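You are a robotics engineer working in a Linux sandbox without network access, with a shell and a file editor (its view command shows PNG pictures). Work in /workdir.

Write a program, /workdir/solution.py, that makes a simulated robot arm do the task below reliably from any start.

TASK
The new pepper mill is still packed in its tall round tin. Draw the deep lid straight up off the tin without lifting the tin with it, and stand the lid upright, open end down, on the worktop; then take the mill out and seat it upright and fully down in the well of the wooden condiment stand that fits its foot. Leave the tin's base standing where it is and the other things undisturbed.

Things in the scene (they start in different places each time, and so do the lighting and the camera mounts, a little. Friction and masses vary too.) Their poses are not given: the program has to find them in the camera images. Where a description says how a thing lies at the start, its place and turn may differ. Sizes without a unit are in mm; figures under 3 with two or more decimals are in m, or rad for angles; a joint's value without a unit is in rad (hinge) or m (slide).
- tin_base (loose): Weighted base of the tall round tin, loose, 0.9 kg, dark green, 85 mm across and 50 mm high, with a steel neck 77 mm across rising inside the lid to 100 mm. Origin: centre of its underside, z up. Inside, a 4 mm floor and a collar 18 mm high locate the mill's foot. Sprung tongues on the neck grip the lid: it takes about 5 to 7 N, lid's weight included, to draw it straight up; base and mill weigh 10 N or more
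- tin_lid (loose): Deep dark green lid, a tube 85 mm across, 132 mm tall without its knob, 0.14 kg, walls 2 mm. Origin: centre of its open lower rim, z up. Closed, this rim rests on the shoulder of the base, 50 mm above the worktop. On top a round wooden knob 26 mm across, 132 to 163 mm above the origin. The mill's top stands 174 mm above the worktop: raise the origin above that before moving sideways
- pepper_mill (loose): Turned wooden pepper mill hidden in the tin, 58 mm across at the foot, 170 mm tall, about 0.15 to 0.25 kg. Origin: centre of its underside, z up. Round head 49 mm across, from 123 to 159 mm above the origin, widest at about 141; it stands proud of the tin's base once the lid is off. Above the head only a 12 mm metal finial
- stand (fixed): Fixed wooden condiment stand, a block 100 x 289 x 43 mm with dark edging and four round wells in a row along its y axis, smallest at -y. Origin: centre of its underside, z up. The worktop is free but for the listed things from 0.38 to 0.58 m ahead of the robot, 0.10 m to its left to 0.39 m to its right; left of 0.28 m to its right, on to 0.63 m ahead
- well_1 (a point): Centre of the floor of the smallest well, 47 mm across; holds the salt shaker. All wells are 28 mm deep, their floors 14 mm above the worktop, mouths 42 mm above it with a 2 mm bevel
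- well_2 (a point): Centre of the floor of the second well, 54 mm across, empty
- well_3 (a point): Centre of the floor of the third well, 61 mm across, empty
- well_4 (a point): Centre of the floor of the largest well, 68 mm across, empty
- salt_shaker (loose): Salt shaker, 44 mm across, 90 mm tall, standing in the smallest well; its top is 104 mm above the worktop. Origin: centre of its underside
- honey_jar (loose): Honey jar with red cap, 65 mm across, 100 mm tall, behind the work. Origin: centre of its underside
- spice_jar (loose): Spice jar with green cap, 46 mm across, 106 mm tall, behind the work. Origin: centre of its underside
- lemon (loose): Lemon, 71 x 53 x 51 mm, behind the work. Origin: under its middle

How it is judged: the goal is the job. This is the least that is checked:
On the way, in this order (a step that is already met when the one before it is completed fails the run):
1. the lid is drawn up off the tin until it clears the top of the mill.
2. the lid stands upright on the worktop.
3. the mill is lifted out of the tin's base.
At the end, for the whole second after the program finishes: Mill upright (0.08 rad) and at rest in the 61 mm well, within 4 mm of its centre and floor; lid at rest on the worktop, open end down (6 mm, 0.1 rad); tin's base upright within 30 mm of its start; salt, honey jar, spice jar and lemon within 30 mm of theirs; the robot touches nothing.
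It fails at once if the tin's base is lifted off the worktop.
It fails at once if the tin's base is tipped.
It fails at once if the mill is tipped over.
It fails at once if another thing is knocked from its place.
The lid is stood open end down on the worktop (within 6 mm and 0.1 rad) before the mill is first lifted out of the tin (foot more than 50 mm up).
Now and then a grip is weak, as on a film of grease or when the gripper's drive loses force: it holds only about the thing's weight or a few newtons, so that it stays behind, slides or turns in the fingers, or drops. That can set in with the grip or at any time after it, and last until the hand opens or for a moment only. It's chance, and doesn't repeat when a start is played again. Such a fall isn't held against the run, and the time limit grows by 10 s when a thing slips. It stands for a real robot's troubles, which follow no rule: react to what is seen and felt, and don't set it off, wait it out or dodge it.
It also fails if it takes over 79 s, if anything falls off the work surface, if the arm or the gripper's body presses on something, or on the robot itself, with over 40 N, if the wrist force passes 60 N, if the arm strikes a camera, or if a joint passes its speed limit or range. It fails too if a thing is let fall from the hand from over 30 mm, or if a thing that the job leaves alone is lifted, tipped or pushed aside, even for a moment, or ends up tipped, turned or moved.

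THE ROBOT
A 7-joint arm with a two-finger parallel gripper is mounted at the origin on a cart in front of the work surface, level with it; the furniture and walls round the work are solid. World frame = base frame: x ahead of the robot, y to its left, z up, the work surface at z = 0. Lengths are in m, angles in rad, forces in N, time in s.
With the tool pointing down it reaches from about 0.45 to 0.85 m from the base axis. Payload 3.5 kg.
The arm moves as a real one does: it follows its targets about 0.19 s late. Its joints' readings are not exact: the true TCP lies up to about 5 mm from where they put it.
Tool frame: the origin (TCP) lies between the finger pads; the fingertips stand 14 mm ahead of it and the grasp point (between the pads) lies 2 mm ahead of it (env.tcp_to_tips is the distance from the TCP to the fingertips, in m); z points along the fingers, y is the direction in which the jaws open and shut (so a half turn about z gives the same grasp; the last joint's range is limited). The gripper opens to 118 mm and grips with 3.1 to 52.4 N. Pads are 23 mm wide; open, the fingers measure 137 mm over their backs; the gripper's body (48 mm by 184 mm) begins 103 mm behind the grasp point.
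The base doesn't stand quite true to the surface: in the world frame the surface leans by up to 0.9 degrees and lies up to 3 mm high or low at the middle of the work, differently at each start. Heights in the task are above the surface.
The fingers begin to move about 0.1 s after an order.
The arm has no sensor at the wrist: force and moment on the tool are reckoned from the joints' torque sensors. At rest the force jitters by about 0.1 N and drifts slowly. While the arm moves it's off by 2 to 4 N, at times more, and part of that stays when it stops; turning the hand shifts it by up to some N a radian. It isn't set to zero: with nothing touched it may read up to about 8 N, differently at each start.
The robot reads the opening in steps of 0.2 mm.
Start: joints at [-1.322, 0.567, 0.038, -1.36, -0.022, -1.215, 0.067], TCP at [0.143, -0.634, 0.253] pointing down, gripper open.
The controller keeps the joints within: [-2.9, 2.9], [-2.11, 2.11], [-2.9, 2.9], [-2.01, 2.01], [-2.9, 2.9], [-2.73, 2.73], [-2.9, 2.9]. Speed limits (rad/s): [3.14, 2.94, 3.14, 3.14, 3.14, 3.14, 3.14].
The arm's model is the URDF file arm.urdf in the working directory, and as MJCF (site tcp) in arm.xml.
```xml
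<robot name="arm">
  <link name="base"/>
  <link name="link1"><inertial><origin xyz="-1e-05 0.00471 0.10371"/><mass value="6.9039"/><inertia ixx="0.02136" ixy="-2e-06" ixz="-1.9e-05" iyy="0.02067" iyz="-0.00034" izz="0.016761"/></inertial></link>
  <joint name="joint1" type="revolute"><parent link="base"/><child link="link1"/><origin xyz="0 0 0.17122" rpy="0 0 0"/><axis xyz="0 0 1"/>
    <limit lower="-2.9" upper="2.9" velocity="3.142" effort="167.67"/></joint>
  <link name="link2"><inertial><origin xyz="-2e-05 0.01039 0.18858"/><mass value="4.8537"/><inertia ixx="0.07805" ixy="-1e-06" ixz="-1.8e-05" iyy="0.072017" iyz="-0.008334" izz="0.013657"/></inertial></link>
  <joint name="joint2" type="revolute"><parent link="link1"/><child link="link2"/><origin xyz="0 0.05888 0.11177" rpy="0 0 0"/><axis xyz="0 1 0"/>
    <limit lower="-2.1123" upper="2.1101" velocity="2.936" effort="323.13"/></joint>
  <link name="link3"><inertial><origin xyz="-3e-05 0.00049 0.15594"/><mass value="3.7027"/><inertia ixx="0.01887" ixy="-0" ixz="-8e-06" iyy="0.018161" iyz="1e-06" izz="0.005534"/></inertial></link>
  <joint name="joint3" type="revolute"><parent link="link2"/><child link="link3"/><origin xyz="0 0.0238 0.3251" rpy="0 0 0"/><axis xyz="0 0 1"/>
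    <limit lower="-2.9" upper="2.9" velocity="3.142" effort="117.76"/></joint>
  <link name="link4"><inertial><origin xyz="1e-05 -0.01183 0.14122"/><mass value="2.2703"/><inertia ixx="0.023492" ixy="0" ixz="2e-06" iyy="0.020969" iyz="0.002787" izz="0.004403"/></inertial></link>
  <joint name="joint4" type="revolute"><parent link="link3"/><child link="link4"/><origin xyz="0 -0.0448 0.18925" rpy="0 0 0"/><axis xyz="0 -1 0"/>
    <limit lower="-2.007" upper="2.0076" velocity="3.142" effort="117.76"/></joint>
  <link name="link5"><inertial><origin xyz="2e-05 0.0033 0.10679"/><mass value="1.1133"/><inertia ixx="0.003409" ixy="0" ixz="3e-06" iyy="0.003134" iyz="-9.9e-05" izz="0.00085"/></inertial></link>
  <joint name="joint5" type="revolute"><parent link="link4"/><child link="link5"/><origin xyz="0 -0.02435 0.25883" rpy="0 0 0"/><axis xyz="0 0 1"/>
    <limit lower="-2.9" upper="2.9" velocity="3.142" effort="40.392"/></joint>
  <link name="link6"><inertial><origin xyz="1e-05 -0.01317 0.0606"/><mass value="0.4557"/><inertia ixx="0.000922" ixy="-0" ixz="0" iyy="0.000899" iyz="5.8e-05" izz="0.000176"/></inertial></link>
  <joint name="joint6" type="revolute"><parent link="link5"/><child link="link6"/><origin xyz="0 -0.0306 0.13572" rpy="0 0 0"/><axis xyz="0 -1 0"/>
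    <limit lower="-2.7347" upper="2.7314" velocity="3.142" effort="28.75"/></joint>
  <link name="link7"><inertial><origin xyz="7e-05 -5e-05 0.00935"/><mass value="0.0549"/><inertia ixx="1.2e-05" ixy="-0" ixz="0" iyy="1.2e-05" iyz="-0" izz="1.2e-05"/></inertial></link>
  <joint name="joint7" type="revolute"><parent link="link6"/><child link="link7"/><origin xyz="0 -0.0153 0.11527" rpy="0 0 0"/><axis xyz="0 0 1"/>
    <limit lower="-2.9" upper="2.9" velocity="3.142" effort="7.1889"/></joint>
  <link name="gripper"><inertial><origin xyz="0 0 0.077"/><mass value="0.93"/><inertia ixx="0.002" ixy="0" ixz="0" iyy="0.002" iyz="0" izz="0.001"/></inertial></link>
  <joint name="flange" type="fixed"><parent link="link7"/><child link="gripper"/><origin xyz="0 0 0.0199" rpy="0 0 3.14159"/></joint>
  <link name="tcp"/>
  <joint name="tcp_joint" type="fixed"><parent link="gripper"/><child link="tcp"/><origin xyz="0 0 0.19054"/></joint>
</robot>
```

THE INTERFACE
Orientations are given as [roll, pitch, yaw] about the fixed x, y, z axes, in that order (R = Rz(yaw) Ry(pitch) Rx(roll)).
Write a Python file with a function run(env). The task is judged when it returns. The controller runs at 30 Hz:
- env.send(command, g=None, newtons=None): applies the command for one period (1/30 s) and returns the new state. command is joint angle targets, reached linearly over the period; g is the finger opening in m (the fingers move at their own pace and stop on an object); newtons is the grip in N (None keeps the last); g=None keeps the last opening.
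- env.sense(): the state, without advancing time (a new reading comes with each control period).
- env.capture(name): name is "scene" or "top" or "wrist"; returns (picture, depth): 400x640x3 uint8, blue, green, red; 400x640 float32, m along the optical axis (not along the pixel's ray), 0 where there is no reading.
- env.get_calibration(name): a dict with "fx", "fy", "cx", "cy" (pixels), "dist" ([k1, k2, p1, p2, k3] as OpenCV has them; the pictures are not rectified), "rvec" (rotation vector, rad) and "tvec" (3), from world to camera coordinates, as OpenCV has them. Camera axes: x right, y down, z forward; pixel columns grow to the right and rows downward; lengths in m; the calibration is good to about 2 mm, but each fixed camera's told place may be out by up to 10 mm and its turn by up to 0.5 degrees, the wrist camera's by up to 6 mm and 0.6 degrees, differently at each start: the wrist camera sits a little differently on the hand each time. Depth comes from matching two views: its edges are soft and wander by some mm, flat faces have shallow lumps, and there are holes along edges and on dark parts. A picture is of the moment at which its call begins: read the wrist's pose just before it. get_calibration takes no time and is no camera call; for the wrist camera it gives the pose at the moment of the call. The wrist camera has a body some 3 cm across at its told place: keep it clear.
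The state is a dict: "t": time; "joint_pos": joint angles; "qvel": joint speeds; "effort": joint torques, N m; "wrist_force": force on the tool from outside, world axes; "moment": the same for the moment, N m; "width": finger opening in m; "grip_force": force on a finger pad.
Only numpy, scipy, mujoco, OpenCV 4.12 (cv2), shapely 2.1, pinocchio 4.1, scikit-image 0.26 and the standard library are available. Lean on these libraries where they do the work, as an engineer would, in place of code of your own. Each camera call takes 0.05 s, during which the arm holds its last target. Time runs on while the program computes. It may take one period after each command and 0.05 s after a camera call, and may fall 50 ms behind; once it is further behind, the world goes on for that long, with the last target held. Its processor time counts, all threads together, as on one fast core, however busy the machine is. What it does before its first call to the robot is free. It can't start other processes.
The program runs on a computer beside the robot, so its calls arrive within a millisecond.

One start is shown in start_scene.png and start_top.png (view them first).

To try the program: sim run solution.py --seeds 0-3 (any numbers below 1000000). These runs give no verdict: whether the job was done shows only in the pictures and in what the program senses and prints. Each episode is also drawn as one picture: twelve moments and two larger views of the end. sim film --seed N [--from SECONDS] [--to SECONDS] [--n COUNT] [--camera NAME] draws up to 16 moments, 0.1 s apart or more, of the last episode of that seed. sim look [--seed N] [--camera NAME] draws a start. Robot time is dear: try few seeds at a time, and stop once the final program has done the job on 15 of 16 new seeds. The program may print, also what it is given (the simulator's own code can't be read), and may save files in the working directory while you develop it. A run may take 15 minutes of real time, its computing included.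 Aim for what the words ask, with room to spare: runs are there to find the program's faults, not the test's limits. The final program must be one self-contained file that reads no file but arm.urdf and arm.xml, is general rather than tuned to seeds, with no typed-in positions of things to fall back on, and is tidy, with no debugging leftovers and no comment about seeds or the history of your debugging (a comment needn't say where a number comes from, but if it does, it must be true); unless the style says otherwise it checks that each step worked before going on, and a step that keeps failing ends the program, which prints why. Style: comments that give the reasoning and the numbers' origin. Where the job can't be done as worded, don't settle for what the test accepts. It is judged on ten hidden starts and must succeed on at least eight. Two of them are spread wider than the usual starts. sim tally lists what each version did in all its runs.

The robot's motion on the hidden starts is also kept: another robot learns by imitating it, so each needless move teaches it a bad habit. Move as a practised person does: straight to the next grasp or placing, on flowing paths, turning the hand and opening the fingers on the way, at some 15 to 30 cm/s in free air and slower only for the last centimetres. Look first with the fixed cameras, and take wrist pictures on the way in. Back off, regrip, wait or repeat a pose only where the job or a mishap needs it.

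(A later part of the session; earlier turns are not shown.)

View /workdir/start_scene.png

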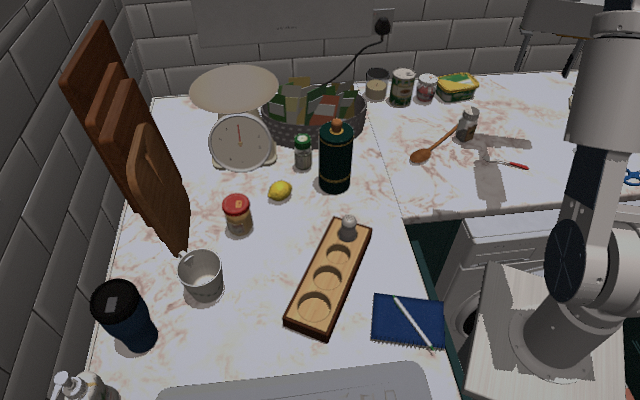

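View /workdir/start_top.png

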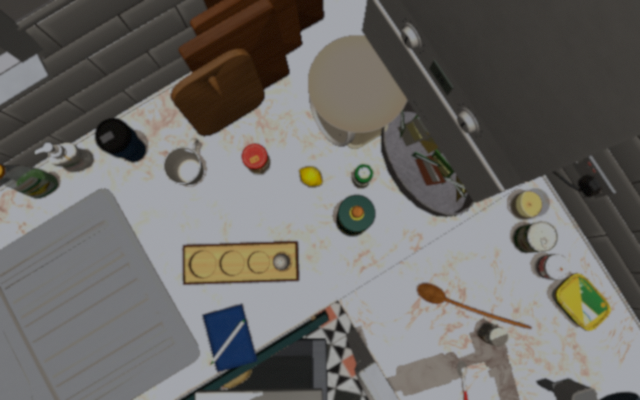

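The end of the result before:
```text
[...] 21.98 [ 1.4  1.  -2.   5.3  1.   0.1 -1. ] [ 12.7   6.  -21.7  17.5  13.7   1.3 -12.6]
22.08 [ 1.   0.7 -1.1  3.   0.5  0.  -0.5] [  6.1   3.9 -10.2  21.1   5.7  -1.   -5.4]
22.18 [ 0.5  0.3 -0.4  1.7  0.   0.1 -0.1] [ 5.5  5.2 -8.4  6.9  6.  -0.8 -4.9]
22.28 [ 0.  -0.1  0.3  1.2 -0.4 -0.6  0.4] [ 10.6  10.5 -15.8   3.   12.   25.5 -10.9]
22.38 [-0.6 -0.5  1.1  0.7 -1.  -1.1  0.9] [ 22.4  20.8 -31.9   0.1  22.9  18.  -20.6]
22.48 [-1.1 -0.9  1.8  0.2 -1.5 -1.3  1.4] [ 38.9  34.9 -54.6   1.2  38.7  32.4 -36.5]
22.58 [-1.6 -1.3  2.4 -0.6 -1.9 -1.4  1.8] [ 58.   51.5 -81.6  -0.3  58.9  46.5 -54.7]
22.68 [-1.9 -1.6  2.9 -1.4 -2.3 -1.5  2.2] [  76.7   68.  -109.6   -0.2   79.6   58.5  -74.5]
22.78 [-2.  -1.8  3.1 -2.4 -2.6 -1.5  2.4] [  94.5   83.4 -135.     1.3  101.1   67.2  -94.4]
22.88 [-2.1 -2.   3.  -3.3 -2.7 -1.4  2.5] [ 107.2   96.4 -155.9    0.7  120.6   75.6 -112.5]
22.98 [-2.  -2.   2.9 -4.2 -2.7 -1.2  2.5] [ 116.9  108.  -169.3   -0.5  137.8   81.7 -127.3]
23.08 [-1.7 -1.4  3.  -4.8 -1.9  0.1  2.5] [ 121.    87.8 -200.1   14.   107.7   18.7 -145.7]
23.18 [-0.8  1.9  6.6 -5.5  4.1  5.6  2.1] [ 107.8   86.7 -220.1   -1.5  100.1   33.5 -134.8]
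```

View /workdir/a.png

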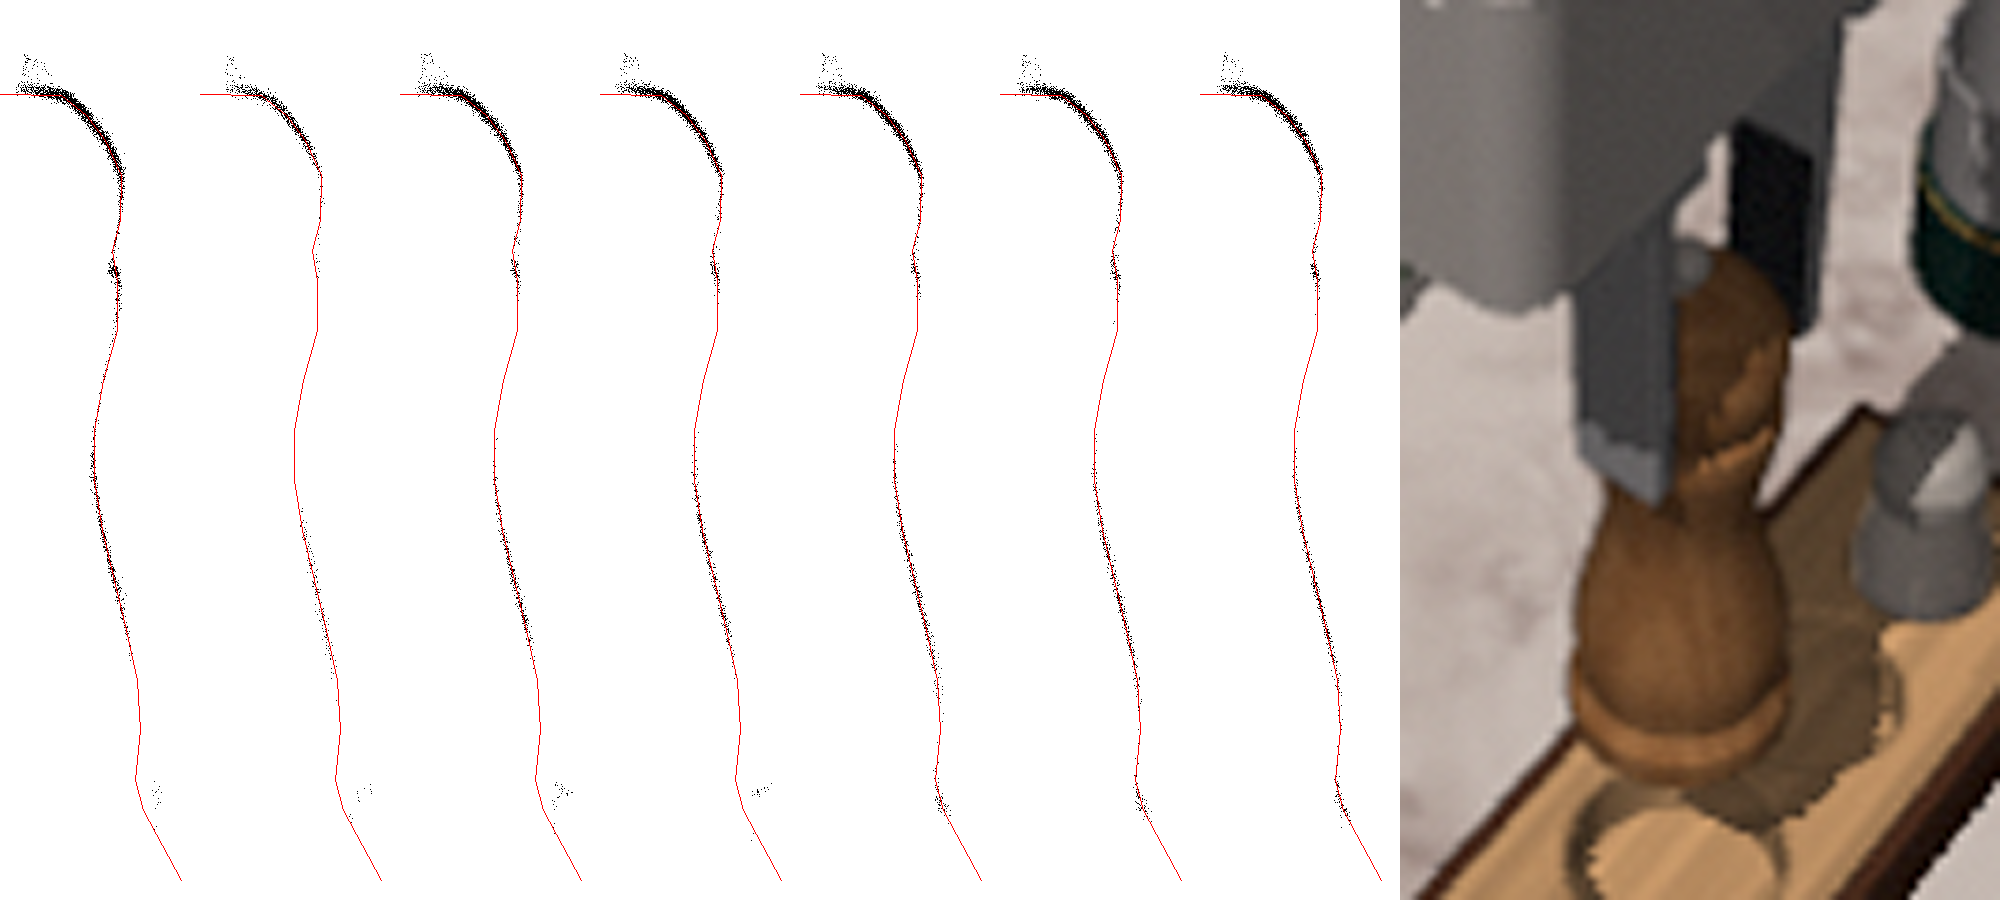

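```bash
cd /workdir; cat > t5.py <<'E'
exec(open('t4.py').read().split("def f(x)")[0])
sets=sets[:4];x0=np.array(x0[:4]);nZ=len(Zs)
Zs=np.array([20,30,40,50,60,70,80,90,100,110,120,126,132,141,146,150,154,157,159.]);R0=np.interp(Zs,[20,40,80,120,141,153,159],[27,26,18,24,24.5,18,8]);nZ=len(Zs)
def res(Q,x,Rr):
    r,z=loc(Q,x);zz=np.arange(0,159,.25);sl=np.gradient(np.interp(zz,Zs,Rr),.25)
    return (r-np.interp(z,Zs,Rr))/np.sqrt(1+np.interp(z,zz,sl)**2)
sets=[(s[0],s[1][(loc(s[1],x)[1]>25)&(loc(s[1],x)[1]<157)],*s[2:]) for s,x in zip(sets,x0)]
def f(x):return np.concatenate([res(s[1],np.r_[x[2*i:2*i+2],x0[i,2],-s[5][:2]],x[-nZ:]) for i,s in enumerate(sets)]+[.3*(x[-nZ:]-R0)])
r=least_squares(f,np.r_[x0[:,:2].ravel(),R0],loss='cauchy',f_scale=.7);print(r.x[:8].reshape(4,2));print(Zs,r.x[8:])
# outline of neck and of finial
for tag,n,s,c,im,d in L:
    if n=='wrist' and tag in('down','mill','pre') and s['t']>11:
        o,D,P,pl2,h=view(c,s,d,M);rr=np.linalg.norm(P[...,:2]-t,axis=-1)
        Q=P[(h>.06)&(h<.1)&(rr>.032)&(rr<.045)&(d>0)];Q=Q[:,:2]+pl2[:2]*(Q[:,2:]-0)
        a=least_squares(lambda x:np.linalg.norm(Q-x,axis=1)-.038,t,loss='cauchy',f_scale=.001).x
        F=P[(h>.171)&(h<.18)&(rr<.015)];print(tag,'neck',a*1e3,'tin',(t+pl2[:2]*.182)*1e3,'finial',(F[:,:2].mean(0)+pl2[:2]*.17)*1e3,np.median(F[:,2])*1e3)
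    if tag=='pre' and s['t']<6:
        o,D,P,pl2,h=view(c,s,d,M);rr=np.linalg.norm(P[...,:2]-t+pl2[:2]*(h[...,None]-.182),axis=-1)
        print('lid r',[(z,round(np.median(rr[(abs(h-z/1e3-.05)<.0005)&(rr<(.02 if z>133 else .046))])*1e3,1)) for z in(20,60,100,120,128,130,138,142,148,154,158,160,162)])
        print('lid z',[(r,round(np.median(h[(abs(rr-r/1e3)<.0005)&(h<.216)&(h>.17)])*1e3-50,1)) for r in(2,6,8,10,14,16,18,30,38,40)])
import mujoco
for z in(.135,):
  for j3 in(0,-.15,-.3,-.45,-.6,-.75,-.9,-1.1):
    def g(x):
        p,R=k.fk([x[0],x[1],j3,-1.96,*x[2:]]);return np.r_[p[1],p[2]-z,cv2.Rodrigues(R@down(0).T)[0].ravel()]
    x=least_squares(g,[0,.5,0,-.8,0]).x;print(j3,k.fk([x[0],x[1],j3,-1.96,*x[2:]])[0][0].round(3),x)
E
python t5.py
```

```text
[[ 473.9 -215.8]
 [ 472.6 -216.4]
 [ 473.5 -216. ]
 [ 473.5 -216.1]]
[ 20.  30.  40.  50.  60.  70.  80.  90. 100. 110. 120. 126. 132. 141. 146. 150. 154. 157. 159.] [  27.    24.3   25.2   23.3   21.2   18.9   17.5   18.    20.    23.1   23.2   22.5   24.4   24.4   22.4   19.8   16.7   11.8 -987.6]
lid r [(20, np.float64(41.9)), (60, np.float64(41.8)), (100, np.float64(42.0)), (120, np.float64(42.2)), (128, np.float64(41.8)), (130, np.float64(41.3)), (138, np.float64(11.3)), (142, np.float64(11.9)), (148, np.float64(12.6)), (154, np.float64(12.9)), (158, np.float64(12.3)), (160, np.float64(11.5)), (162, np.float64(8.3))]
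lid z [(2, np.float64(162.7)), (6, np.float64(162.7)), (8, np.float64(162.7)), (10, np.float64(161.7)), (14, np.float64(134.6)), (16, np.float64(133.7)), (18, np.float64(132.6)), (30, np.float64(133.3)), (38, np.float64(132.4)), (40, np.float64(132.0))]
down neck [ 471.8 -214.7] tin [ 470.7 -214.9] finial [ 474.8 -217.4] 167.168695202719
mill neck [ 469.8 -216. ] tin [ 470.4 -215.3] finial [ 474.1 -216.9] 167.93643872598582
pre neck [ 471.2 -215.3] tin [ 470.5 -215.2] finial [ 475.5 -216.6] 167.60237366933262
0 0.485 [ 0.1  0.4 -0.  -0.7  0.1]
-0.15 0.472 [ 0.2  0.4  0.1 -0.7 -0. ]
-0.3 0.459 [ 0.3  0.5  0.2 -0.7 -0.1]
-0.45 0.445 [ 0.4  0.5  0.3 -0.8 -0.2]
-0.6 0.433 [ 0.5  0.5  0.4 -0.8 -0.3]
-0.75 0.421 [ 0.6  0.6  0.6 -0.8 -0.5]
-0.9 0.41 [ 0.7  0.7  0.7 -0.9 -0.6]
-1.1 0.399 [ 0.8  0.8  0.9 -1.  -0.8]
```

```bash
cd /workdir; cat > solution.py <<'E'
"""Unpack the pepper mill from its tin and seat it in the condiment stand.

The top camera gives the layout to about a centimetre.  The mill has only 1.5 mm of play in
its well, so everything fine is measured with the wrist camera on the way in.  That camera is
first calibrated on the robot's own fingers, and the held mill and the well are then measured
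in one and the same picture, so that the arm's own error of up to 5 mm drops out.

Lengths are in m, angles in rad.  "Height" is height above the worktop, z is the world's z.
"""
from collections import deque, namedtuple

import cv2
import mujoco
import numpy as np
import shapely
from scipy.ndimage import map_coordinates
from scipy.optimize import least_squares

cv2.setNumThreads(1)  # all threads are charged to the clock, so more of them gain nothing

# ---- The things: sizes from the task's description unless noted ----
LID_RADIUS, LID_TOP, KNOB_TOP, KNOB_WIDTH = 0.0425, 0.132, 0.163, 0.026
SHOULDER, NECK_TOP, TIN_FLOOR = 0.050, 0.100, 0.004
FOOT_RADIUS, MILL_TOP, HEAD_WIDTH = 0.029, 0.170, 0.049
STAND_HALF = np.array([0.050, 0.1445])
MOUTH, WELL_FLOOR, SALT_TOP = 0.042, 0.014, 0.104
WELL_RADII = np.array([0.047, 0.054, 0.061, 0.068]) / 2
# Along the stand from its middle; wrist pictures show 9 mm of wood between the wells.
WELL_OFFSETS = np.array([-0.105, -0.0455, 0.021, 0.0945])
TARGET = 2  # the 61 mm well is the smallest that takes the 58 mm foot
FREE_X, FREE_Y = (0.38, 0.63), (-0.39, 0.10)  # where the worktop holds only the listed things

# ---- The robot ----
PERIOD, LAG = 1 / 30, 0.19
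TIPS = 0.014  # fingertips ahead of the TCP
AIR_SPEED = 0.21  # mean speed of a long move; its peak stays near 0.3 m/s
CREEP = 0.014  # for making contact: the arm runs on for LAG, under 3 mm at this speed
TOUCH = 5.0  # N; the force reading wanders by 2 to 4 N while the arm moves
ATTEMPTS = 4


class Failure(Exception):
    """The job can't be continued."""


class Mishap(Exception):
    """A step went wrong in a way that looking and gripping afresh may put right."""


def unit(v):
    return v / np.linalg.norm(v)


def turn(rotvec):
    return cv2.Rodrigues(np.asarray(rotvec, float))[0]


def angle(a, b):
    return np.arccos(np.clip(a @ b, -1, 1))


def distance(a, b):
    """Horizontal distance."""
    return np.linalg.norm(np.asarray(a)[..., :2] - np.asarray(b)[..., :2], axis=-1)


# =============================== Perception ===============================

class Pose(namedtuple("Pose", "origin axis")):
    """Where a round thing is: the centre of its underside, and its axis."""

    def at(self, along):
        return self.origin + along * self.axis


class Turned:
    """A round thing, given by its outline as (radius, height) in mm, and how it is gripped."""

    CELL, MARGIN = 0.001, 0.04

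    def __init__(self, name, outline, grip_at, width, opening, newtons):
        self.name, self.grip_at, self.width = name, grip_at, width
        self.opening, self.newtons = opening, newtons
        outline = np.array(outline) / 1000
        self.radius, self.length = outline.max(axis=0)
        # Signed distance to the surface, tabulated over (radius, height).
        r, z = np.meshgrid(np.arange(0, self.radius + self.MARGIN, self.CELL),
                           np.arange(-self.MARGIN, self.length + self.MARGIN, self.CELL),
                           indexing="ij")
        section = shapely.Polygon(np.vstack([outline, outline[::-1] * [-1, 1]]))
        self.table = shapely.distance(section.boundary, shapely.points(r, z))
        self.table[shapely.contains_xy(section, r, z)] *= -1

    def gap(self, points, pose):
        v = points - pose.origin
        z = v @ pose.axis
        r = np.linalg.norm(v - np.outer(z, pose.axis), axis=1)
        return map_coordinates(self.table, [r / self.CELL, (z + self.MARGIN) / self.CELL],
                               order=1, mode="nearest")

    def fit(self, points, guess, reach=0.012, fixed_axis=False):
        """Fit the pose to the points within reach of the guess.

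        Returns the pose and the share of those points that lie on it (0 if they are too few).
        """
        points = points[np.linalg.norm(points - guess.at(self.length / 2), axis=1) < 0.12]
        points = points[np.abs(self.gap(points, guess)) < reach]
        if len(points) < 100:
            return guess, 0.0
        points = points[::1 + len(points) // 1200].astype(float)
        across = np.linalg.svd(guess.axis[None])[2][1:]

        def pose(x):  # tilting about the grip, where most points are, keeps the fit well posed
            axis = guess.axis if fixed_axis else unit(guess.axis + x[3:] @ across / 0.1)
            return Pose(guess.at(self.grip_at) + x[:3] - self.grip_at * axis, axis)

        x = np.zeros(3 if fixed_axis else 5)
        for scale in (3.0, 0.7):  # mm: first capture the thing, then shed the stray points
            x = least_squares(lambda mm: 1000 * self.gap(points, pose(mm / 1000)), x,
                              loss="cauchy", f_scale=scale, ftol=1e-3, max_nfev=12).x
        best = pose(x / 1000)
        return best, np.mean(np.abs(self.gap(points, best)) < 0.002)


# The outlines' main sizes are the task's; the curves between were traced from wrist pictures.
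# The lid is held by its knob with the fingertips 5 mm above its top.  The mill is held deep,
# with the pads over head and shoulder and the fingertips 17 mm above the tin's neck.
LID = Turned("lid", [(42.2, 0), (42.2, 129), (40, 132.4), (16, 132.8), (15, 134.6), (11, 135),
                     (12.6, 148), (13, 154), (12, 159.5), (8.5, 163)],
             grip_at=0.151, width=KNOB_WIDTH, opening=0.060, newtons=22)
MILL = Turned("mill", [(29, 0), (29, 13), (26.5, 20), (24.6, 28), (25.1, 40), (23.3, 50),
                       (21.2, 60), (18.9, 70), (17.5, 80), (18, 90), (20, 100), (23.1, 110),
                       (23.2, 120), (22.5, 126), (24.3, 132), (24.5, 141), (22.4, 146),
                       (19.8, 150), (16.7, 154), (11.8, 157.3), (6, 159), (6, 168), (3, 170)],
              grip_at=0.127, width=HEAD_WIDTH, opening=0.076, newtons=25)


def pixel_rays(calibration):
    """For each pixel, the camera-frame point at a depth of 1."""
    c = calibration
    matrix = np.array([[c["fx"], 0, c["cx"]], [0, c["fy"], c["cy"]], [0, 0, 1]])
    pixels = np.dstack(np.meshgrid(np.arange(640), np.arange(400))).astype(np.float32)
    xy = cv2.undistortPoints(pixels.reshape(-1, 1, 2), matrix, np.asarray(c["dist"]))
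    return np.dstack([xy.reshape(400, 640, 2), np.ones((400, 640), np.float32)])


def camera_pose(calibration):
    rotation = turn(calibration["rvec"]).T
    return -rotation @ calibration["tvec"], rotation


class Worktop:
    """The worktop's plane, fitted to the points over the free part of it."""

    def __init__(self, points):
        x, y, z = points.T
        points = points[(x > FREE_X[0]) & (x < FREE_X[1] + 0.04) & (y > FREE_Y[0] - 0.04)
                        & (y < FREE_Y[1] + 0.04) & (np.abs(z) < 0.03)]
        if len(points) < 100:
            raise Failure("the worktop is not in view")
        terms = np.c_[points[:, :2], np.ones(len(points))]
        self.plane = np.array([0, 0, np.median(points[:, 2])])
        for tolerance in (0.012, 0.006, 0.004, 0.003):
            flat = np.abs(terms @ self.plane - points[:, 2]) < tolerance
            self.plane = np.linalg.lstsq(terms[flat], points[flat, 2], rcond=None)[0]
        self.up = unit(np.r_[-self.plane[:2], 1])

    def height(self, p):
        a, b, c = self.plane.tolist()
        return p[..., 2] - a * p[..., 0] - b * p[..., 1] - c

    def point(self, xy, height=0.0):
        return np.r_[xy[:2], self.plane @ np.r_[xy[:2], 1] + height]


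class Layout:
    """A height map from the top camera, and the tin and the stand found in it."""

    CELL, CORNER, SHAPE = 0.004, np.array([0.28, -0.56]), (120, 210)

    def __init__(self, env):
        calibration = env.get_calibration("top")
        depth = env.capture("top")[1]
        eye, rotation = camera_pose(calibration)
        points = (pixel_rays(calibration) * depth[..., None])[depth > 0] @ rotation.T + eye
        self.worktop = Worktop(points[::7])
        self.xy = self.CORNER + self.CELL * (np.indices(self.SHAPE).transpose(1, 2, 0) + 0.5)
        cells, inside = self.cells(points)
        heights = np.full(self.SHAPE, -1, np.float32)  # -1: not seen
        np.maximum.at(heights, cells, self.worktop.height(points[inside]).astype(np.float32))
        self.heights = cv2.medianBlur(heights, 3)
        self.find_tin()
        self.find_stand()

    def cells(self, points):
        ij = np.floor((points[:, :2] - self.CORNER) / self.CELL).astype(int)
        inside = np.all((ij >= 0) & (ij < self.SHAPE), axis=1)
        return tuple(ij[inside].T), inside

    def match(self, low, high, shape, surround):
        """Best place for a shape whose top lies between two heights and whose surround doesn't."""
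        band = ((self.heights > low) & (self.heights < high)).astype(np.float32)
        kernel = (2.0 * shape - surround).astype(np.float32) / shape.sum()
        score = cv2.filter2D(band, -1, kernel, borderType=cv2.BORDER_CONSTANT)
        return score.max(), self.xy.reshape(-1, 2)[score.argmax()]

    def find_tin(self):
        r = np.hypot(*(np.indices((37, 37)) - 18)) * self.CELL
        score, self.tin = self.match(SHOULDER + LID_TOP - 0.02, SHOULDER + KNOB_TOP + 0.015,
                                     r < LID_RADIUS, r < LID_RADIUS + 0.028)
        if score < 0.5:
            raise Failure("the top camera does not show the tin")

    def find_stand(self):
        grid = (np.indices((81, 81)).transpose(1, 2, 0) - 40) * self.CELL
        found = []
        for yaw in np.radians(np.arange(0, 180, 3)):
            along = np.array([-np.sin(yaw), np.cos(yaw)])
            local = np.abs(grid @ np.array([[along[1], -along[0]], along]).T)
            outside = np.maximum(local[..., 0] - STAND_HALF[0], local[..., 1] - STAND_HALF[1])
            found.append((*self.match(MOUTH - 0.011, MOUTH + 0.014, outside < 0, outside < 0.01),
                          along))
        score, middle, along = max(found, key=lambda f: f[0])
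        if score < 0.35:  # the wells take up a third of the top, so a clear view scores 0.6
            raise Failure("the top camera does not show the stand")

        def salt_end(direction):  # the salt shaker marks the end with the smallest well
            near = distance(self.xy, middle + WELL_OFFSETS[0] * direction) < WELL_RADII[0]
            return np.sum(self.heights[near] > MOUTH + 0.02)

        self.along = max(along, -along, key=salt_end)
        self.well = middle + WELL_OFFSETS[TARGET] * self.along

    def room(self, blocked):
        """Distance from each cell to the nearest blocked one."""
        return cv2.distanceTransform((~blocked).astype(np.uint8), cv2.DIST_L2, 5) * self.CELL

    def lid_spot(self):
        """The nearest place to the tin where the lid is out of everything's way."""
        x, y = self.xy[..., 0], self.xy[..., 1]
        points = shapely.points(self.xy[::2, ::2])
        lane = shapely.distance(shapely.linestrings(arc(self.tin, self.well)), points)
        lane = lane.repeat(2, axis=0).repeat(2, axis=1)
        # The room to spare under each demand; the smallest decides.
        spare = np.min([
            self.room(np.abs(self.heights) > 0.007) - LID_RADIUS,  # things, edges, unseen parts
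            distance(self.xy, self.tin) - 2 * LID_RADIUS - 0.005,  # fingers open round the mill
            lane - LID_RADIUS - 0.05,  # the hand carrying the mill
            self.room(self.heights > 0.25) - 0.12,  # the gripper's body beside the wall unit
            np.hypot(x, y) - 0.43,  # reach
            x - FREE_X[0], FREE_X[1] - x + 0.03, y - FREE_Y[0] + 0.03, FREE_Y[1] - y + 0.06,
        ], axis=0)
        if spare.max() < 0.015:  # the top camera's error
            raise Failure("there is no free place for the lid")
        # Spare room counts up to 35 mm, and is worth a longer way.
        cost = distance(self.xy, self.tin) - 12 * np.minimum(spare, 0.035)
        return self.xy.reshape(-1, 2)[np.where(spare < 0.015, np.inf, cost).argmin()]


class WristCamera:
    """The wrist camera, with its told mounting corrected by a look at the open fingers."""

    # Measured in wrist pictures, as means over several mountings: the pads stand 2.7 mm proud of
    # the fingers and end 48 mm behind the TCP, and the fingers' flanks face the camera at 10.5 mm.
    PAD_PROUD, PAD_END, FLANK = 0.0027, -0.048, 0.0105

    def __init__(self, arm):
        self.arm = arm
        tcp, hand = arm.pose()
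        calibration = arm.env.get_calibration("wrist")
        half = arm.state["width"] / 2
        depth = arm.env.capture("wrist")[1]
        self.rays = pixel_rays(calibration)
        eye, rotation = camera_pose(calibration)
        eye, rotation = hand.T @ (eye - tcp), hand.T @ rotation

        near = cv2.erode((depth < 0.23).astype(np.uint8), np.ones((5, 5))).astype(bool)
        points = (self.rays * depth[..., None])[near & (depth > 0)] @ rotation.T + eye
        points = points[(points[:, 2] > -0.085) & (points[:, 2] < 0.012)
                        & (np.abs(points[:, 0]) < 0.025)]
        left = points[:, 1] > 0
        if min(left.sum(), (~left).sum()) < 500:
            raise Failure("the wrist camera does not show the fingers")

        def moved(x):
            return points @ turn(x[2:]).T + np.r_[x[:2], 0]

        x = np.r_[self.FLANK - np.percentile(points[:, 0], 90),
                  -(np.median(points[left, 1]) + np.median(points[~left, 1])) / 2, 0, 0, 0]
        for _ in range(2):  # sort the points onto the faces, fit, and sort again
            across, side, ahead = moved(x).T
            depth_in = np.abs(side) - half
            inner = (np.abs(across) < 0.008) & (np.abs(depth_in - 0.001) < 0.004)
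            pad = inner & (ahead > self.PAD_END + 0.008) & (ahead < 0.004)
            finger = inner & (ahead < self.PAD_END - 0.010)
            flank = ((depth_in > 0.004) & (depth_in < 0.009) & (ahead < 0.004)
                     & (np.abs(across - self.FLANK) < 0.003))

            def misfit(x):
                q = moved(x)
                return np.r_[np.abs(q[pad, 1]) - half, q[flank, 0] - self.FLANK,
                             np.abs(q[finger, 1]) - half - self.PAD_PROUD]

            x = least_squares(misfit, x, loss="soft_l1", f_scale=0.0004, ftol=1e-4,
                              x_scale=[1, 1, 20, 20, 20]).x
        # Those faces all run along the fingers; the step at the pads' end fixes that direction.
        _, side, ahead = moved(x)[inner].T
        on_pad = np.abs(side) - half < self.PAD_PROUD / 2
        steps = self.PAD_END + np.arange(-0.008, 0.008, 0.0002)
        step = steps[np.argmin([np.sum((ahead > s) != on_pad) for s in steps])]
        self.eye = turn(x[2:]) @ eye + np.r_[x[:2], self.PAD_END - step]
        self.rotation = turn(x[2:]) @ rotation

    def look(self):
        self.arm.state = self.arm.env.sense()
        tcp, hand = self.arm.pose()
        depth = self.arm.env.capture("wrist")[1]
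        rays = cv2.transform(self.rays, hand @ self.rotation)
        return View(tcp + hand @ self.eye, rays, depth, tcp, hand, self.arm.state["width"])


class View:
    """One wrist picture as world points, with the hand's pose at that moment."""

    def __init__(self, eye, rays, depth, tcp, hand, width):
        self.eye, self.rays, self.seen, self.tcp, self.hand = eye, rays, depth > 0, tcp, hand
        self.image = rays * depth[..., None] + eye.astype(np.float32)
        self.worktop = Worktop(self.image[::4, ::4][self.seen[::4, ::4]])
        self.heights = self.worktop.height(self.image)
        # Things on the worktop: without the hand, and without the smear along depth edges.
        smooth = cv2.morphologyEx(depth, cv2.MORPH_GRADIENT, np.ones((3, 3))) < 0.02
        points = self.image[smooth & self.seen & (self.heights > 0.008) & (depth > 0.1)]
        across, side, ahead = ((points - tcp) @ hand).T
        fingers = ((np.abs(across) < 0.016) & (ahead < TIPS + 0.004)
                   & (np.abs(np.abs(side) - width / 2 - 0.007) < 0.009))
        self.points = points[~fingers & (ahead > -0.06)]

    def standing(self, thing, xy, base):
        """Find a thing that stands at a known height within about 25 mm of xy."""
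        near = self.points[distance(self.points, xy) < 0.04]
        top = near[np.abs(self.worktop.height(near) - base - thing.length + 0.005) < 0.012]
        if len(top) < 20:
            return None
        up = self.worktop.up
        guess = Pose(self.worktop.point(np.median(top, axis=0), base + thing.length)
                     - thing.length * up, up)
        pose, share = thing.fit(self.points, guess, reach=0.008, fixed_axis=True)
        return pose if share > 0.6 else None

    def well(self, guess, along):
        """The target well's mouth and the row's direction, from the rims of the empty wells.

        All three are fitted as one pattern, since a held mill hides much of its own well.
        """
        halfway = (MOUTH + WELL_FLOOR) / 2
        low = (self.seen & (self.heights < halfway)).astype(np.uint8)
        high = (self.seen & (self.heights >= halfway)).astype(np.uint8)
        above = (self.seen & (self.heights > MOUTH + 0.008)).astype(np.uint8)
        cross = cv2.getStructuringElement(cv2.MORPH_CROSS, (3, 3))
        edge = (cv2.dilate(low, cross) & high) | (cv2.dilate(high, cross) & low)
        rays = self.rays[edge > cv2.dilate(above, np.ones((9, 9)))].astype(float)
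        # A ray reaches the lower half of a well if it passes inside it both at the foot of the
        # bevel and halfway down; on the edge it just grazes one of the two circles.
        fall = rays @ self.worktop.up
        upper, lower = (self.eye[:2] + rays[:, :2]
                        * ((h - self.worktop.height(self.eye)) / fall)[:, None]
                        for h in (MOUTH - 0.002, halfway))
        offsets, radii = WELL_OFFSETS[1:] - WELL_OFFSETS[TARGET], WELL_RADII[1:]

        def misfit(x, which):
            centres = x[:2] + np.outer(offsets, [np.cos(x[2]), np.sin(x[2])])
            outside = np.maximum(distance(upper[which, None], centres),
                                 distance(lower[which, None], centres)) - radii
            return outside.min(axis=1)

        x = np.r_[guess[:2], np.arctan2(along[1], along[0])]
        for reach, scale in ((0.012, 0.004), (0.004, 0.001)):
            which = np.abs(misfit(x, slice(None))) < reach
            if which.sum() < 150:
                return None
            result = least_squares(misfit, x, args=(which,), loss="cauchy", f_scale=scale,
                                   x_scale=[1, 1, 10], ftol=1e-3, max_nfev=12)
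            x = result.x
        if np.median(np.abs(result.fun)) > 0.0013:  # a true fit leaves about 0.7 mm
            return None
        return self.worktop.point(x[:2], MOUTH), np.array([np.cos(x[2]), np.sin(x[2])])


# ================================= Motion =================================

def polar(p):
    return np.array([np.hypot(p[0], p[1]), np.arctan2(p[1], p[0])])


def arc(a, b):
    """The hand's track from a to b."""
    r, bearing = np.linspace(polar(a), polar(b), 12).T
    return np.c_[r * np.cos(bearing), r * np.sin(bearing)]


def duration(length):
    return 0.35 + abs(length) / AIR_SPEED


def moment(share):
    """How far into its time a stroke is when it has covered this share of its way."""
    return np.arccos(1 - 2 * np.clip(share, 0, 1)) / np.pi


class Arm:
    """Moves the hand along a sum of smooth strokes, which may overlap.

    Overlapping rounds the corners and lets a correction be added without stopping.  Strokes
    run in radius and bearing about the base, so a sideways move never cuts inside the reach.
    """

    RADIUS, BEARING, Z, YAW, SWIVEL = range(5)

    def __init__(self, env, model):
        self.env, self.model, self.data = env, model, mujoco.MjData(model)
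        self.state = env.sense()
        self.joints = np.array(self.state["joint_pos"])
        tcp, hand = self.pose()
        self.goal = np.r_[polar(tcp), tcp[2], np.arctan2(hand[1, 0], hand[0, 0]), self.joints[2]]
        self.strokes, self.clock = [], 0.0
        self.opening, self.newtons, self.held = None, None, None
        self.forces = deque([self.state["wrist_force"]] * 15, maxlen=15)

    def forward(self, joints):
        self.data.qpos[:] = joints
        mujoco.mj_kinematics(self.model, self.data)
        site = self.data.site("tcp")
        return site.xpos.copy(), site.xmat.reshape(3, 3).copy()

    def pose(self):
        return self.forward(self.state["joint_pos"])

    def solve(self, place):
        """Joint angles for a place, by Newton steps from the last ones; joint 3 is given."""
        r, bearing, z, yaw, swivel = place
        position = np.array([r * np.cos(bearing), r * np.sin(bearing), z])
        rotation = turn([0, 0, yaw]) @ np.diag([1.0, -1.0, -1.0])
        joints, jacobian, free = self.joints.copy(), np.zeros((6, 7)), [0, 1, 3, 4, 5, 6]
        joints[2] = swivel
        for _ in range(3):
            tcp, hand = self.forward(joints)
            mujoco.mj_comPos(self.model, self.data)
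            mujoco.mj_jacSite(self.model, self.data, jacobian[:3], jacobian[3:], 0)
            error = np.r_[position - tcp, cv2.Rodrigues(rotation @ hand.T)[0].ravel()]
            joints[free] += np.linalg.solve(jacobian[:, free], error)
        low, high = self.model.jnt_range.T
        if (np.any(joints < low + 0.01) or np.any(joints > high - 0.01)
                or np.abs(joints - self.joints).max() > 2.5 * PERIOD):
            raise Failure(f"{position.round(3)} is out of the arm's reach")
        return joints

    def target(self):
        r, bearing, z = self.goal[:3]
        return np.array([r * np.cos(bearing), r * np.sin(bearing), z])

    def place(self):
        """Where the strokes have got to."""
        place = self.goal.copy()
        for start, time, change in self.strokes:
            place -= change * (1 + np.cos(np.pi * np.clip((self.clock - start) / time, 0, 1))) / 2
        return place

    def stroke(self, time, xy=None, z=None, yaw=None, swivel=False):
        goal = self.goal.copy()
        if xy is not None:
            goal[:2] = polar(xy)
        if z is not None:
            goal[self.Z] = z
        if yaw is not None:
            goal[self.YAW] = yaw
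        if swivel:
            # By the model, joint 4 nears its stop at 0.487 m with the hand low, and each rad of
            # elbow swivel gains 0.085 m.  It is set during the sideways move and then kept:
            # joints that reverse during a descent stick, and push the hand 2 to 3 mm off line.
            goal[self.SWIVEL] = -np.clip((0.487 - goal[self.RADIUS]) / 0.085, 0, 1.1)
        self.strokes.append((self.clock, time, goal - self.goal))
        self.goal = goal
        return time

    def travel(self, xy, yaw=None):
        """Start a sideways move; returns how long it takes."""
        length = np.linalg.norm(np.diff(arc(self.target(), xy), axis=0), axis=1).sum()
        return self.stroke(duration(length), xy=xy, yaw=yaw, swivel=True)

    def halt(self):
        """Bring the hand to rest a little way on."""
        now = self.place()
        self.clock += PERIOD
        coast = (self.place() - now) * 2
        self.clock -= PERIOD
        self.goal, self.strokes = now + coast, [(self.clock, 0.2, coast)]

    def step(self):
        self.clock += PERIOD
        self.strokes = [s for s in self.strokes if s[0] + s[1] > self.clock]
        self.joints = self.solve(self.place())
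        self.forces.append(self.state["wrist_force"])
        self.state = self.env.send(self.joints, self.opening, self.newtons)
        if self.held and self.state["width"] < self.held.width - 0.008:
            raise Mishap(f"the {self.held.name} slipped out of the fingers")

    def run(self, time):
        for _ in range(round(time / PERIOD)):
            self.step()

    def finish(self):
        while self.strokes:
            self.step()

    def push(self):
        """The change of the force on the hand over the last half second."""
        return self.state["wrist_force"] - np.mean(list(self.forces)[:6], axis=0)

    def descend(self, gates, on_the_way=None):
        """Generator: lowers the hand by a period each time, within gates of (z, speed).

        The hand brakes so as to pass each gate's z at its speed, and keeps it for 6 mm.
        """


# ================================= The job =================================

class Job:
    def __init__(self, env, model):
        self.arm = Arm(env, model)
        self.layout = Layout(env)
        self.camera = WristCamera(self.arm)
        self.worktop = self.layout.worktop
        self.spot = self.layout.lid_spot()
        self.well, self.along = self.layout.well, self.layout.along
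        # One turn of the hand serves throughout, all the things being round: camera outward.
        self.yaw = polar(self.layout.tin + self.well)[1]

    def look(self):
        view = self.camera.look()
        self.worktop = view.worktop
        return view

    def z(self, xy, height):
        return self.worktop.point(xy, height)[2]

    def reach_for(self, thing, xy, base):
        arm = self.arm
        arm.opening, arm.newtons = thing.opening, thing.newtons
        time = arm.travel(xy, self.yaw)
        arm.run(time - 0.25)
        view = self.look()
        pose = view.standing(thing, xy, base)
        if pose is None:
            raise Mishap(f"the {thing.name} is not where it was expected")
        grip = pose.at(thing.grip_at)
        arm.stroke(0.45, xy=grip)
        arm.stroke(duration(arm.target()[2] - grip[2]) + 0.25, z=grip[2])
        arm.finish()
        return view, pose

    def grip(self, thing):
        arm = self.arm
        arm.opening = 0.0
        for _ in range(round(1.0 / PERIOD)):
            width = arm.state["width"]
            arm.step()
            if arm.state["grip_force"] > 1 and abs(arm.state["width"] - width) < 0.0005:
                break
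        if abs(arm.state["width"] - thing.width) > 0.005:
            raise Mishap(f"the fingers did not close on the {thing.name}")
        arm.held = thing

    def lift(self, pose, clear, carry):
        """Draw the held thing up along its axis; returns once its underside has passed clear."""
        arm = self.arm
        base = self.worktop.height(pose.origin)
        goal = arm.target() + (carry - base) * pose.axis
        time = arm.stroke(duration(carry - base) + 0.3, xy=goal, z=goal[2])
        rest = arm.state["wrist_force"][2]
        for _ in range(round(time * moment((clear - base) / (carry - base)) / PERIOD)):
            arm.step()
            if rest - arm.state["wrist_force"][2] > 13:
                raise Mishap(f"the {arm.held.name} is stuck")

    def in_hand(self, view, thing):
        guess = Pose(view.tcp + thing.grip_at * view.hand[:, 2], -view.hand[:, 2])
        pose, share = thing.fit(view.points, guess)
        if share < 0.6:
            raise Mishap(f"the {thing.name} is not seen in the hand")
        return pose

    def lower(self, gates, until):
        """Lower the hand to z = until, passing each gate's z at a creep.  True on contact."""
        arm = self.arm
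        while arm.goal[arm.Z] > until:
            z = arm.goal[arm.Z]
            limit = min([0.22] + [np.sqrt(CREEP ** 2 + 2 * 0.35 * max(0, abs(z - g) - 0.003))
                                  for g in gates] + [np.inf if z > min(gates) else CREEP])
            self.speed = min(limit, self.speed + 0.5 * PERIOD)
            arm.goal[arm.Z] -= self.speed * PERIOD
            arm.step()
            if arm.push()[2] > TOUCH:
                self.speed = 0.0
                arm.goal[arm.Z] += arm.pose()[0][2] - arm.place()[arm.Z]
                return True
        return False

    def release(self, opening):
        arm = self.arm
        arm.held, arm.opening = None, opening
        arm.run(0.2)

    def remove_lid(self):
        arm, tin = self.arm, self.layout.tin
        arm.stroke(1.0, z=self.z(tin, SHOULDER + KNOB_TOP + TIPS + 0.028))
        view, lid = self.reach_for(LID, tin, SHOULDER)
        self.tin = lid.at(-SHOULDER)
        self.grip(LID)
        self.lift(lid, TIN_FLOOR + MILL_TOP + 0.006, TIN_FLOOR + MILL_TOP + 0.022)
        time = arm.travel(self.spot)
        arm.run(time * moment(0.085 / distance(self.tin, self.spot)))
        self.speed = 0.0
        rest = self.z(self.spot, LID.grip_at)
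        self.lower([rest], rest + 0.09)
        view = self.look()
        lid = self.in_hand(view, LID)
        rest = view.tcp[2] - self.worktop.height(lid.origin)
        print("lid in hand", view.hand.T @ (lid.origin - view.tcp), angle(lid.axis, self.worktop.up))
        print("touch", self.lower([rest], rest - 0.008), arm.pose()[0][2] - rest)
        self.release(MILL.opening)
        arm.run(0.1)
        lid = self.look().standing(LID, self.spot, 0.0)
        print("lid height", self.worktop.height(lid.origin))

    def move_mill(self):
        arm = self.arm
        time = arm.stroke(0.6, z=self.z(self.tin, TIN_FLOOR + MILL_TOP + TIPS + 0.02))
        arm.run(0.35)
        view, mill = self.reach_for(MILL, self.tin, TIN_FLOOR)
        print("mill off", mill.origin - self.tin, self.worktop.height(mill.origin))
        found = view.well(self.well, self.along)
        print("well", found, self.well)
        if found:
            self.well, self.along = found
        self.grip(MILL)
        self.lift(mill, NECK_TOP + 0.008, SALT_TOP + 0.022)
        time = arm.travel(self.well)
        arm.run(time * moment(1 - 0.055 / distance(self.tin, self.well)))
        self.speed = 0.0
        rest = self.z(self.well, WELL_FLOOR + MILL.grip_at)
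        depth = MOUTH - WELL_FLOOR
        self.lower([rest + depth], rest + depth + 0.03)
        view = self.look()
        mill = self.in_hand(view, MILL)
        self.well, self.along = view.well(self.well, self.along)
        foot = mill.origin - view.tcp
        print("mill in hand", view.hand.T @ foot, angle(mill.axis, self.worktop.up), self.well - foot - arm.target())
        arm.stroke(0.3, xy=self.well - foot)
        rest = self.well[2] - depth - foot[2]
        print("touch", self.lower([rest + depth, rest], rest - 0.008), arm.pose()[0][2] - rest)
        self.release(MILL.opening)
        arm.run(0.1)
        view = self.look()
        mill = view.standing(MILL, self.well, WELL_FLOOR)
        print("seated", mill.origin - self.well)
        arm.stroke(0.8, z=arm.target()[2] + 0.08)
        arm.finish()
        arm.run(LAG)


MODEL = mujoco.MjModel.from_xml_path("arm.xml")


def run(env):
    try:
        job = Job(env, MODEL)
        job.remove_lid()
        job.move_mill()
    except (Failure, Mishap) as why:
        print(f"Stopped: {why}")
E
cat > wrap.txt <<'E'

import pickle as _pk, time as _tm, sys as _sys
_run=run
class _Env:
    def __init__(s,e):s.e=e;s.S=[];s.C=[];s.cal={}
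    def sense(s):return s.e.sense()
    def get_calibration(s,n):return s.e.get_calibration(n)
    def capture(s,n):
        st=s.e.sense();c=s.e.get_calibration(n);r=s.e.capture(n);s.C.append((n,st,c,r[0],r[1]));return r
    def send(s,q,g=None,N=None):
        g=_inject(s,g)
        r=s.e.send(q,g,N);s.S.append((r,q.copy(),g,N));return r
def _inject(s,g):return g
def run(env):
    np.set_printoptions(precision=4,suppress=True)
    e=_Env(env)
    try:_run(e)
    finally:
        f='d/r%d.pkl'%(_tm.time()*1000%1e9);print('log',f,'t=%.1f'%(e.S[-1][0]['t'] if e.S else 0));_pk.dump((e.S,e.C),open(f,'wb'))
E
cat > off.py <<'E'
# offline: run perception on logged data
import pickle,glob,time,numpy as np
from solution import *
np.set_printoptions(precision=4,suppress=True)
class E:
    def __init__(s,L):s.L=L;s.i=0
    def sense(s):return s.L[s.i][2]
    def get_calibration(s,n):return s.L[1 if n=='top' else s.i][3]
    def capture(s,n):return s.L[1 if n=='top' else s.i][4:6]
for f in sorted(glob.glob('d/[ef]*.pkl')):
    L=pickle.load(open(f,'rb'))[0];e=E(L);t=time.time();j=Job(e,MODEL);print(f,time.time()-t,j.layout.tin,j.well,j.spot,j.camera.eye)
    for i,l in enumerate(L[2:],2):
        if l[1]!='wrist':continue
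        e.i=i;t=time.time();v=j.look();t1=time.time();a=v.standing(LID,j.layout.tin,SHOULDER) or v.standing(MILL,j.layout.tin,TIN_FLOOR);t2=time.time();w=v.well(j.well,j.along);t3=time.time()
        print(l[0],a and a.at(.132),w and w[0],np.diff([t,t1,t2,t3]).round(3))
        if l[2]['grip_force']>1:
            p=j.in_hand(v,LID) if l[2]['width']<.03 else j.in_hand(v,MILL);print('   hand',v.hand.T@(p.origin-v.tcp),np.degrees(p.axis-v.worktop.up))
E
OMP_NUM_THREADS=1 python off.py
```

```text
d/e1799213601545.pkl 0.18879079818725586 [ 0.53  -0.038] [ 0.4656 -0.2895] [0.466 0.082] [ 0.0785 -0.005  -0.1692]
in [ 0.533  -0.0498  0.1801] [ 0.4685 -0.2974  0.0412] [0.008 0.009 0.01 ]
in [ 0.5324 -0.0506  0.18  ] [ 0.4683 -0.2985  0.0421] [0.009 0.009 0.01 ]
in [ 0.5323 -0.0508  0.1802] [ 0.4684 -0.2995  0.0426] [0.008 0.007 0.009]
in [ 0.5329 -0.0505  0.1801] [ 0.4689 -0.2994  0.0426] [0.008 0.008 0.01 ]
tin [ 0.5328 -0.0505  0.1801] [ 0.469  -0.2993  0.0425] [0.008 0.007 0.01 ]
stin [ 0.5333 -0.0499  0.1796] [ 0.4685 -0.2983  0.0415] [0.008 0.009 0.012]
stand [ 0.5334 -0.0499  0.1795] [ 0.4688 -0.2983  0.041 ] [0.008 0.01  0.01 ]
stand None [ 0.4697 -0.2979  0.0409] [0.008 0.003 0.011]
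d/e1799213602592.pkl 0.2096238136291504 [ 0.502 -0.214] [0.4714 0.0623] [ 0.43  -0.322] [ 0.0792 -0.0116 -0.1681]
in [ 0.4958 -0.2094  0.1812] [0.463  0.0647 0.045 ] [0.011 0.011 0.01 ]
in [ 0.495  -0.21    0.1813] [0.4627 0.0637 0.0445] [0.008 0.007 0.011]
in [ 0.4949 -0.21    0.1814] [0.4628 0.0634 0.0443] [0.008 0.007 0.009]
in [ 0.495  -0.21    0.1814] [0.4629 0.0636 0.0442] [0.008 0.007 0.01 ]
tin [ 0.495  -0.2099  0.1814] [0.4629 0.0636 0.0442] [0.008 0.008 0.011]
stin [ 0.4948 -0.2105  0.182 ] [0.4615 0.0625 0.044 ] [0.008 0.009 0.01 ]
stand [ 0.4944 -0.2107  0.1825] [0.4611 0.0612 0.044 ] [0.007 0.008 0.01 ]
stand None [0.4616 0.0622 0.0439] [0.008 0.012 0.012]
d/e1799213605266.pkl 0.17623066902160645 [ 0.482 -0.218] [0.4864 0.0745] [ 0.482 -0.35 ] [ 0.081  -0.0095 -0.1704]
in [ 0.472  -0.2161  0.1779] [0.476  0.0724 0.0427] [0.008 0.008 0.008]
in [ 0.4717 -0.2172  0.1779] [0.4751 0.0712 0.0418] [0.008 0.008 0.009]
in [ 0.4717 -0.2175  0.178 ] [0.4751 0.0705 0.0415] [0.008 0.007 0.011]
in [ 0.472 -0.217  0.178] [0.4756 0.0708 0.0414] [0.008 0.008 0.01 ]
tin [ 0.4722 -0.2173  0.1779] [0.4756 0.0708 0.0414] [0.008 0.008 0.009]
stin [ 0.4717 -0.2174  0.1788] [0.4743 0.07   0.0414] [0.008 0.009 0.01 ]
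stand [ 0.4718 -0.2175  0.1793] [0.4738 0.0691 0.0413] [0.008 0.01  0.011]
stand None [0.4747 0.0698 0.0411] [0.008 0.011 0.01 ]
d/f1799213782562.pkl 0.17880916595458984 [ 0.482 -0.218] [0.4864 0.0745] [ 0.482 -0.35 ] [ 0.081  -0.0095 -0.1704]
tin [ 0.472  -0.2172  0.178 ] [0.4748 0.0705 0.0414] [0.008 0.008 0.01 ]
pre [ 0.4725 -0.2171  0.1777] [0.4761 0.0711 0.0411] [0.009 0.011 0.013]
grip [ 0.4724 -0.2176  0.1778] [0.4762 0.0711 0.0412] [0.009 0.009 0.012]
   hand [-0.0019 -0.0009  0.1494] [ 0.0336 -0.0283 -0.0007]
up None [0.4744 0.0706 0.0414] [0.008 0.002 0.008]
   hand [-0.0022 -0.0012  0.1494] [ 0.0714 -0.193  -0.0033]
down [ 0.4753 -0.2174  0.1313] None [0.008 0.01  0.001]
   hand [-0.0021 -0.0012  0.1494] [ 0.0867 -0.0424 -0.0016]
mill [ 0.4741 -0.2179  0.132 ] [0.4759 0.0708 0.0412] [0.008 0.009 0.011]
pre [ 0.4752 -0.2176  0.1316] [0.4763 0.0713 0.0412] [0.009 0.01  0.009]
grip [ 0.475  -0.2176  0.1316] [0.4761 0.0713 0.0411] [0.008 0.011 0.009]
   hand [ 0.0011 -0.0024  0.1383] [ 0.2145 -0.5695 -0.0123]
up None [0.4751 0.071  0.0412] [0.008 0.017 0.011]
   hand [ 0.0011 -0.0022  0.1383] [ 0.1806 -0.5027 -0.0102]
over None [0.4741 0.0693 0.0413] [0.008 0.002 0.011]
   hand [ 0.0008 -0.0024  0.1382] [ 0.1588 -0.8107 -0.0127]
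low None [0.4746 0.0697 0.0411] [0.008 0.002 0.011]
   hand [ 0.0011 -0.002   0.1383] [ 0.4377 -0.7247 -0.0155]
```

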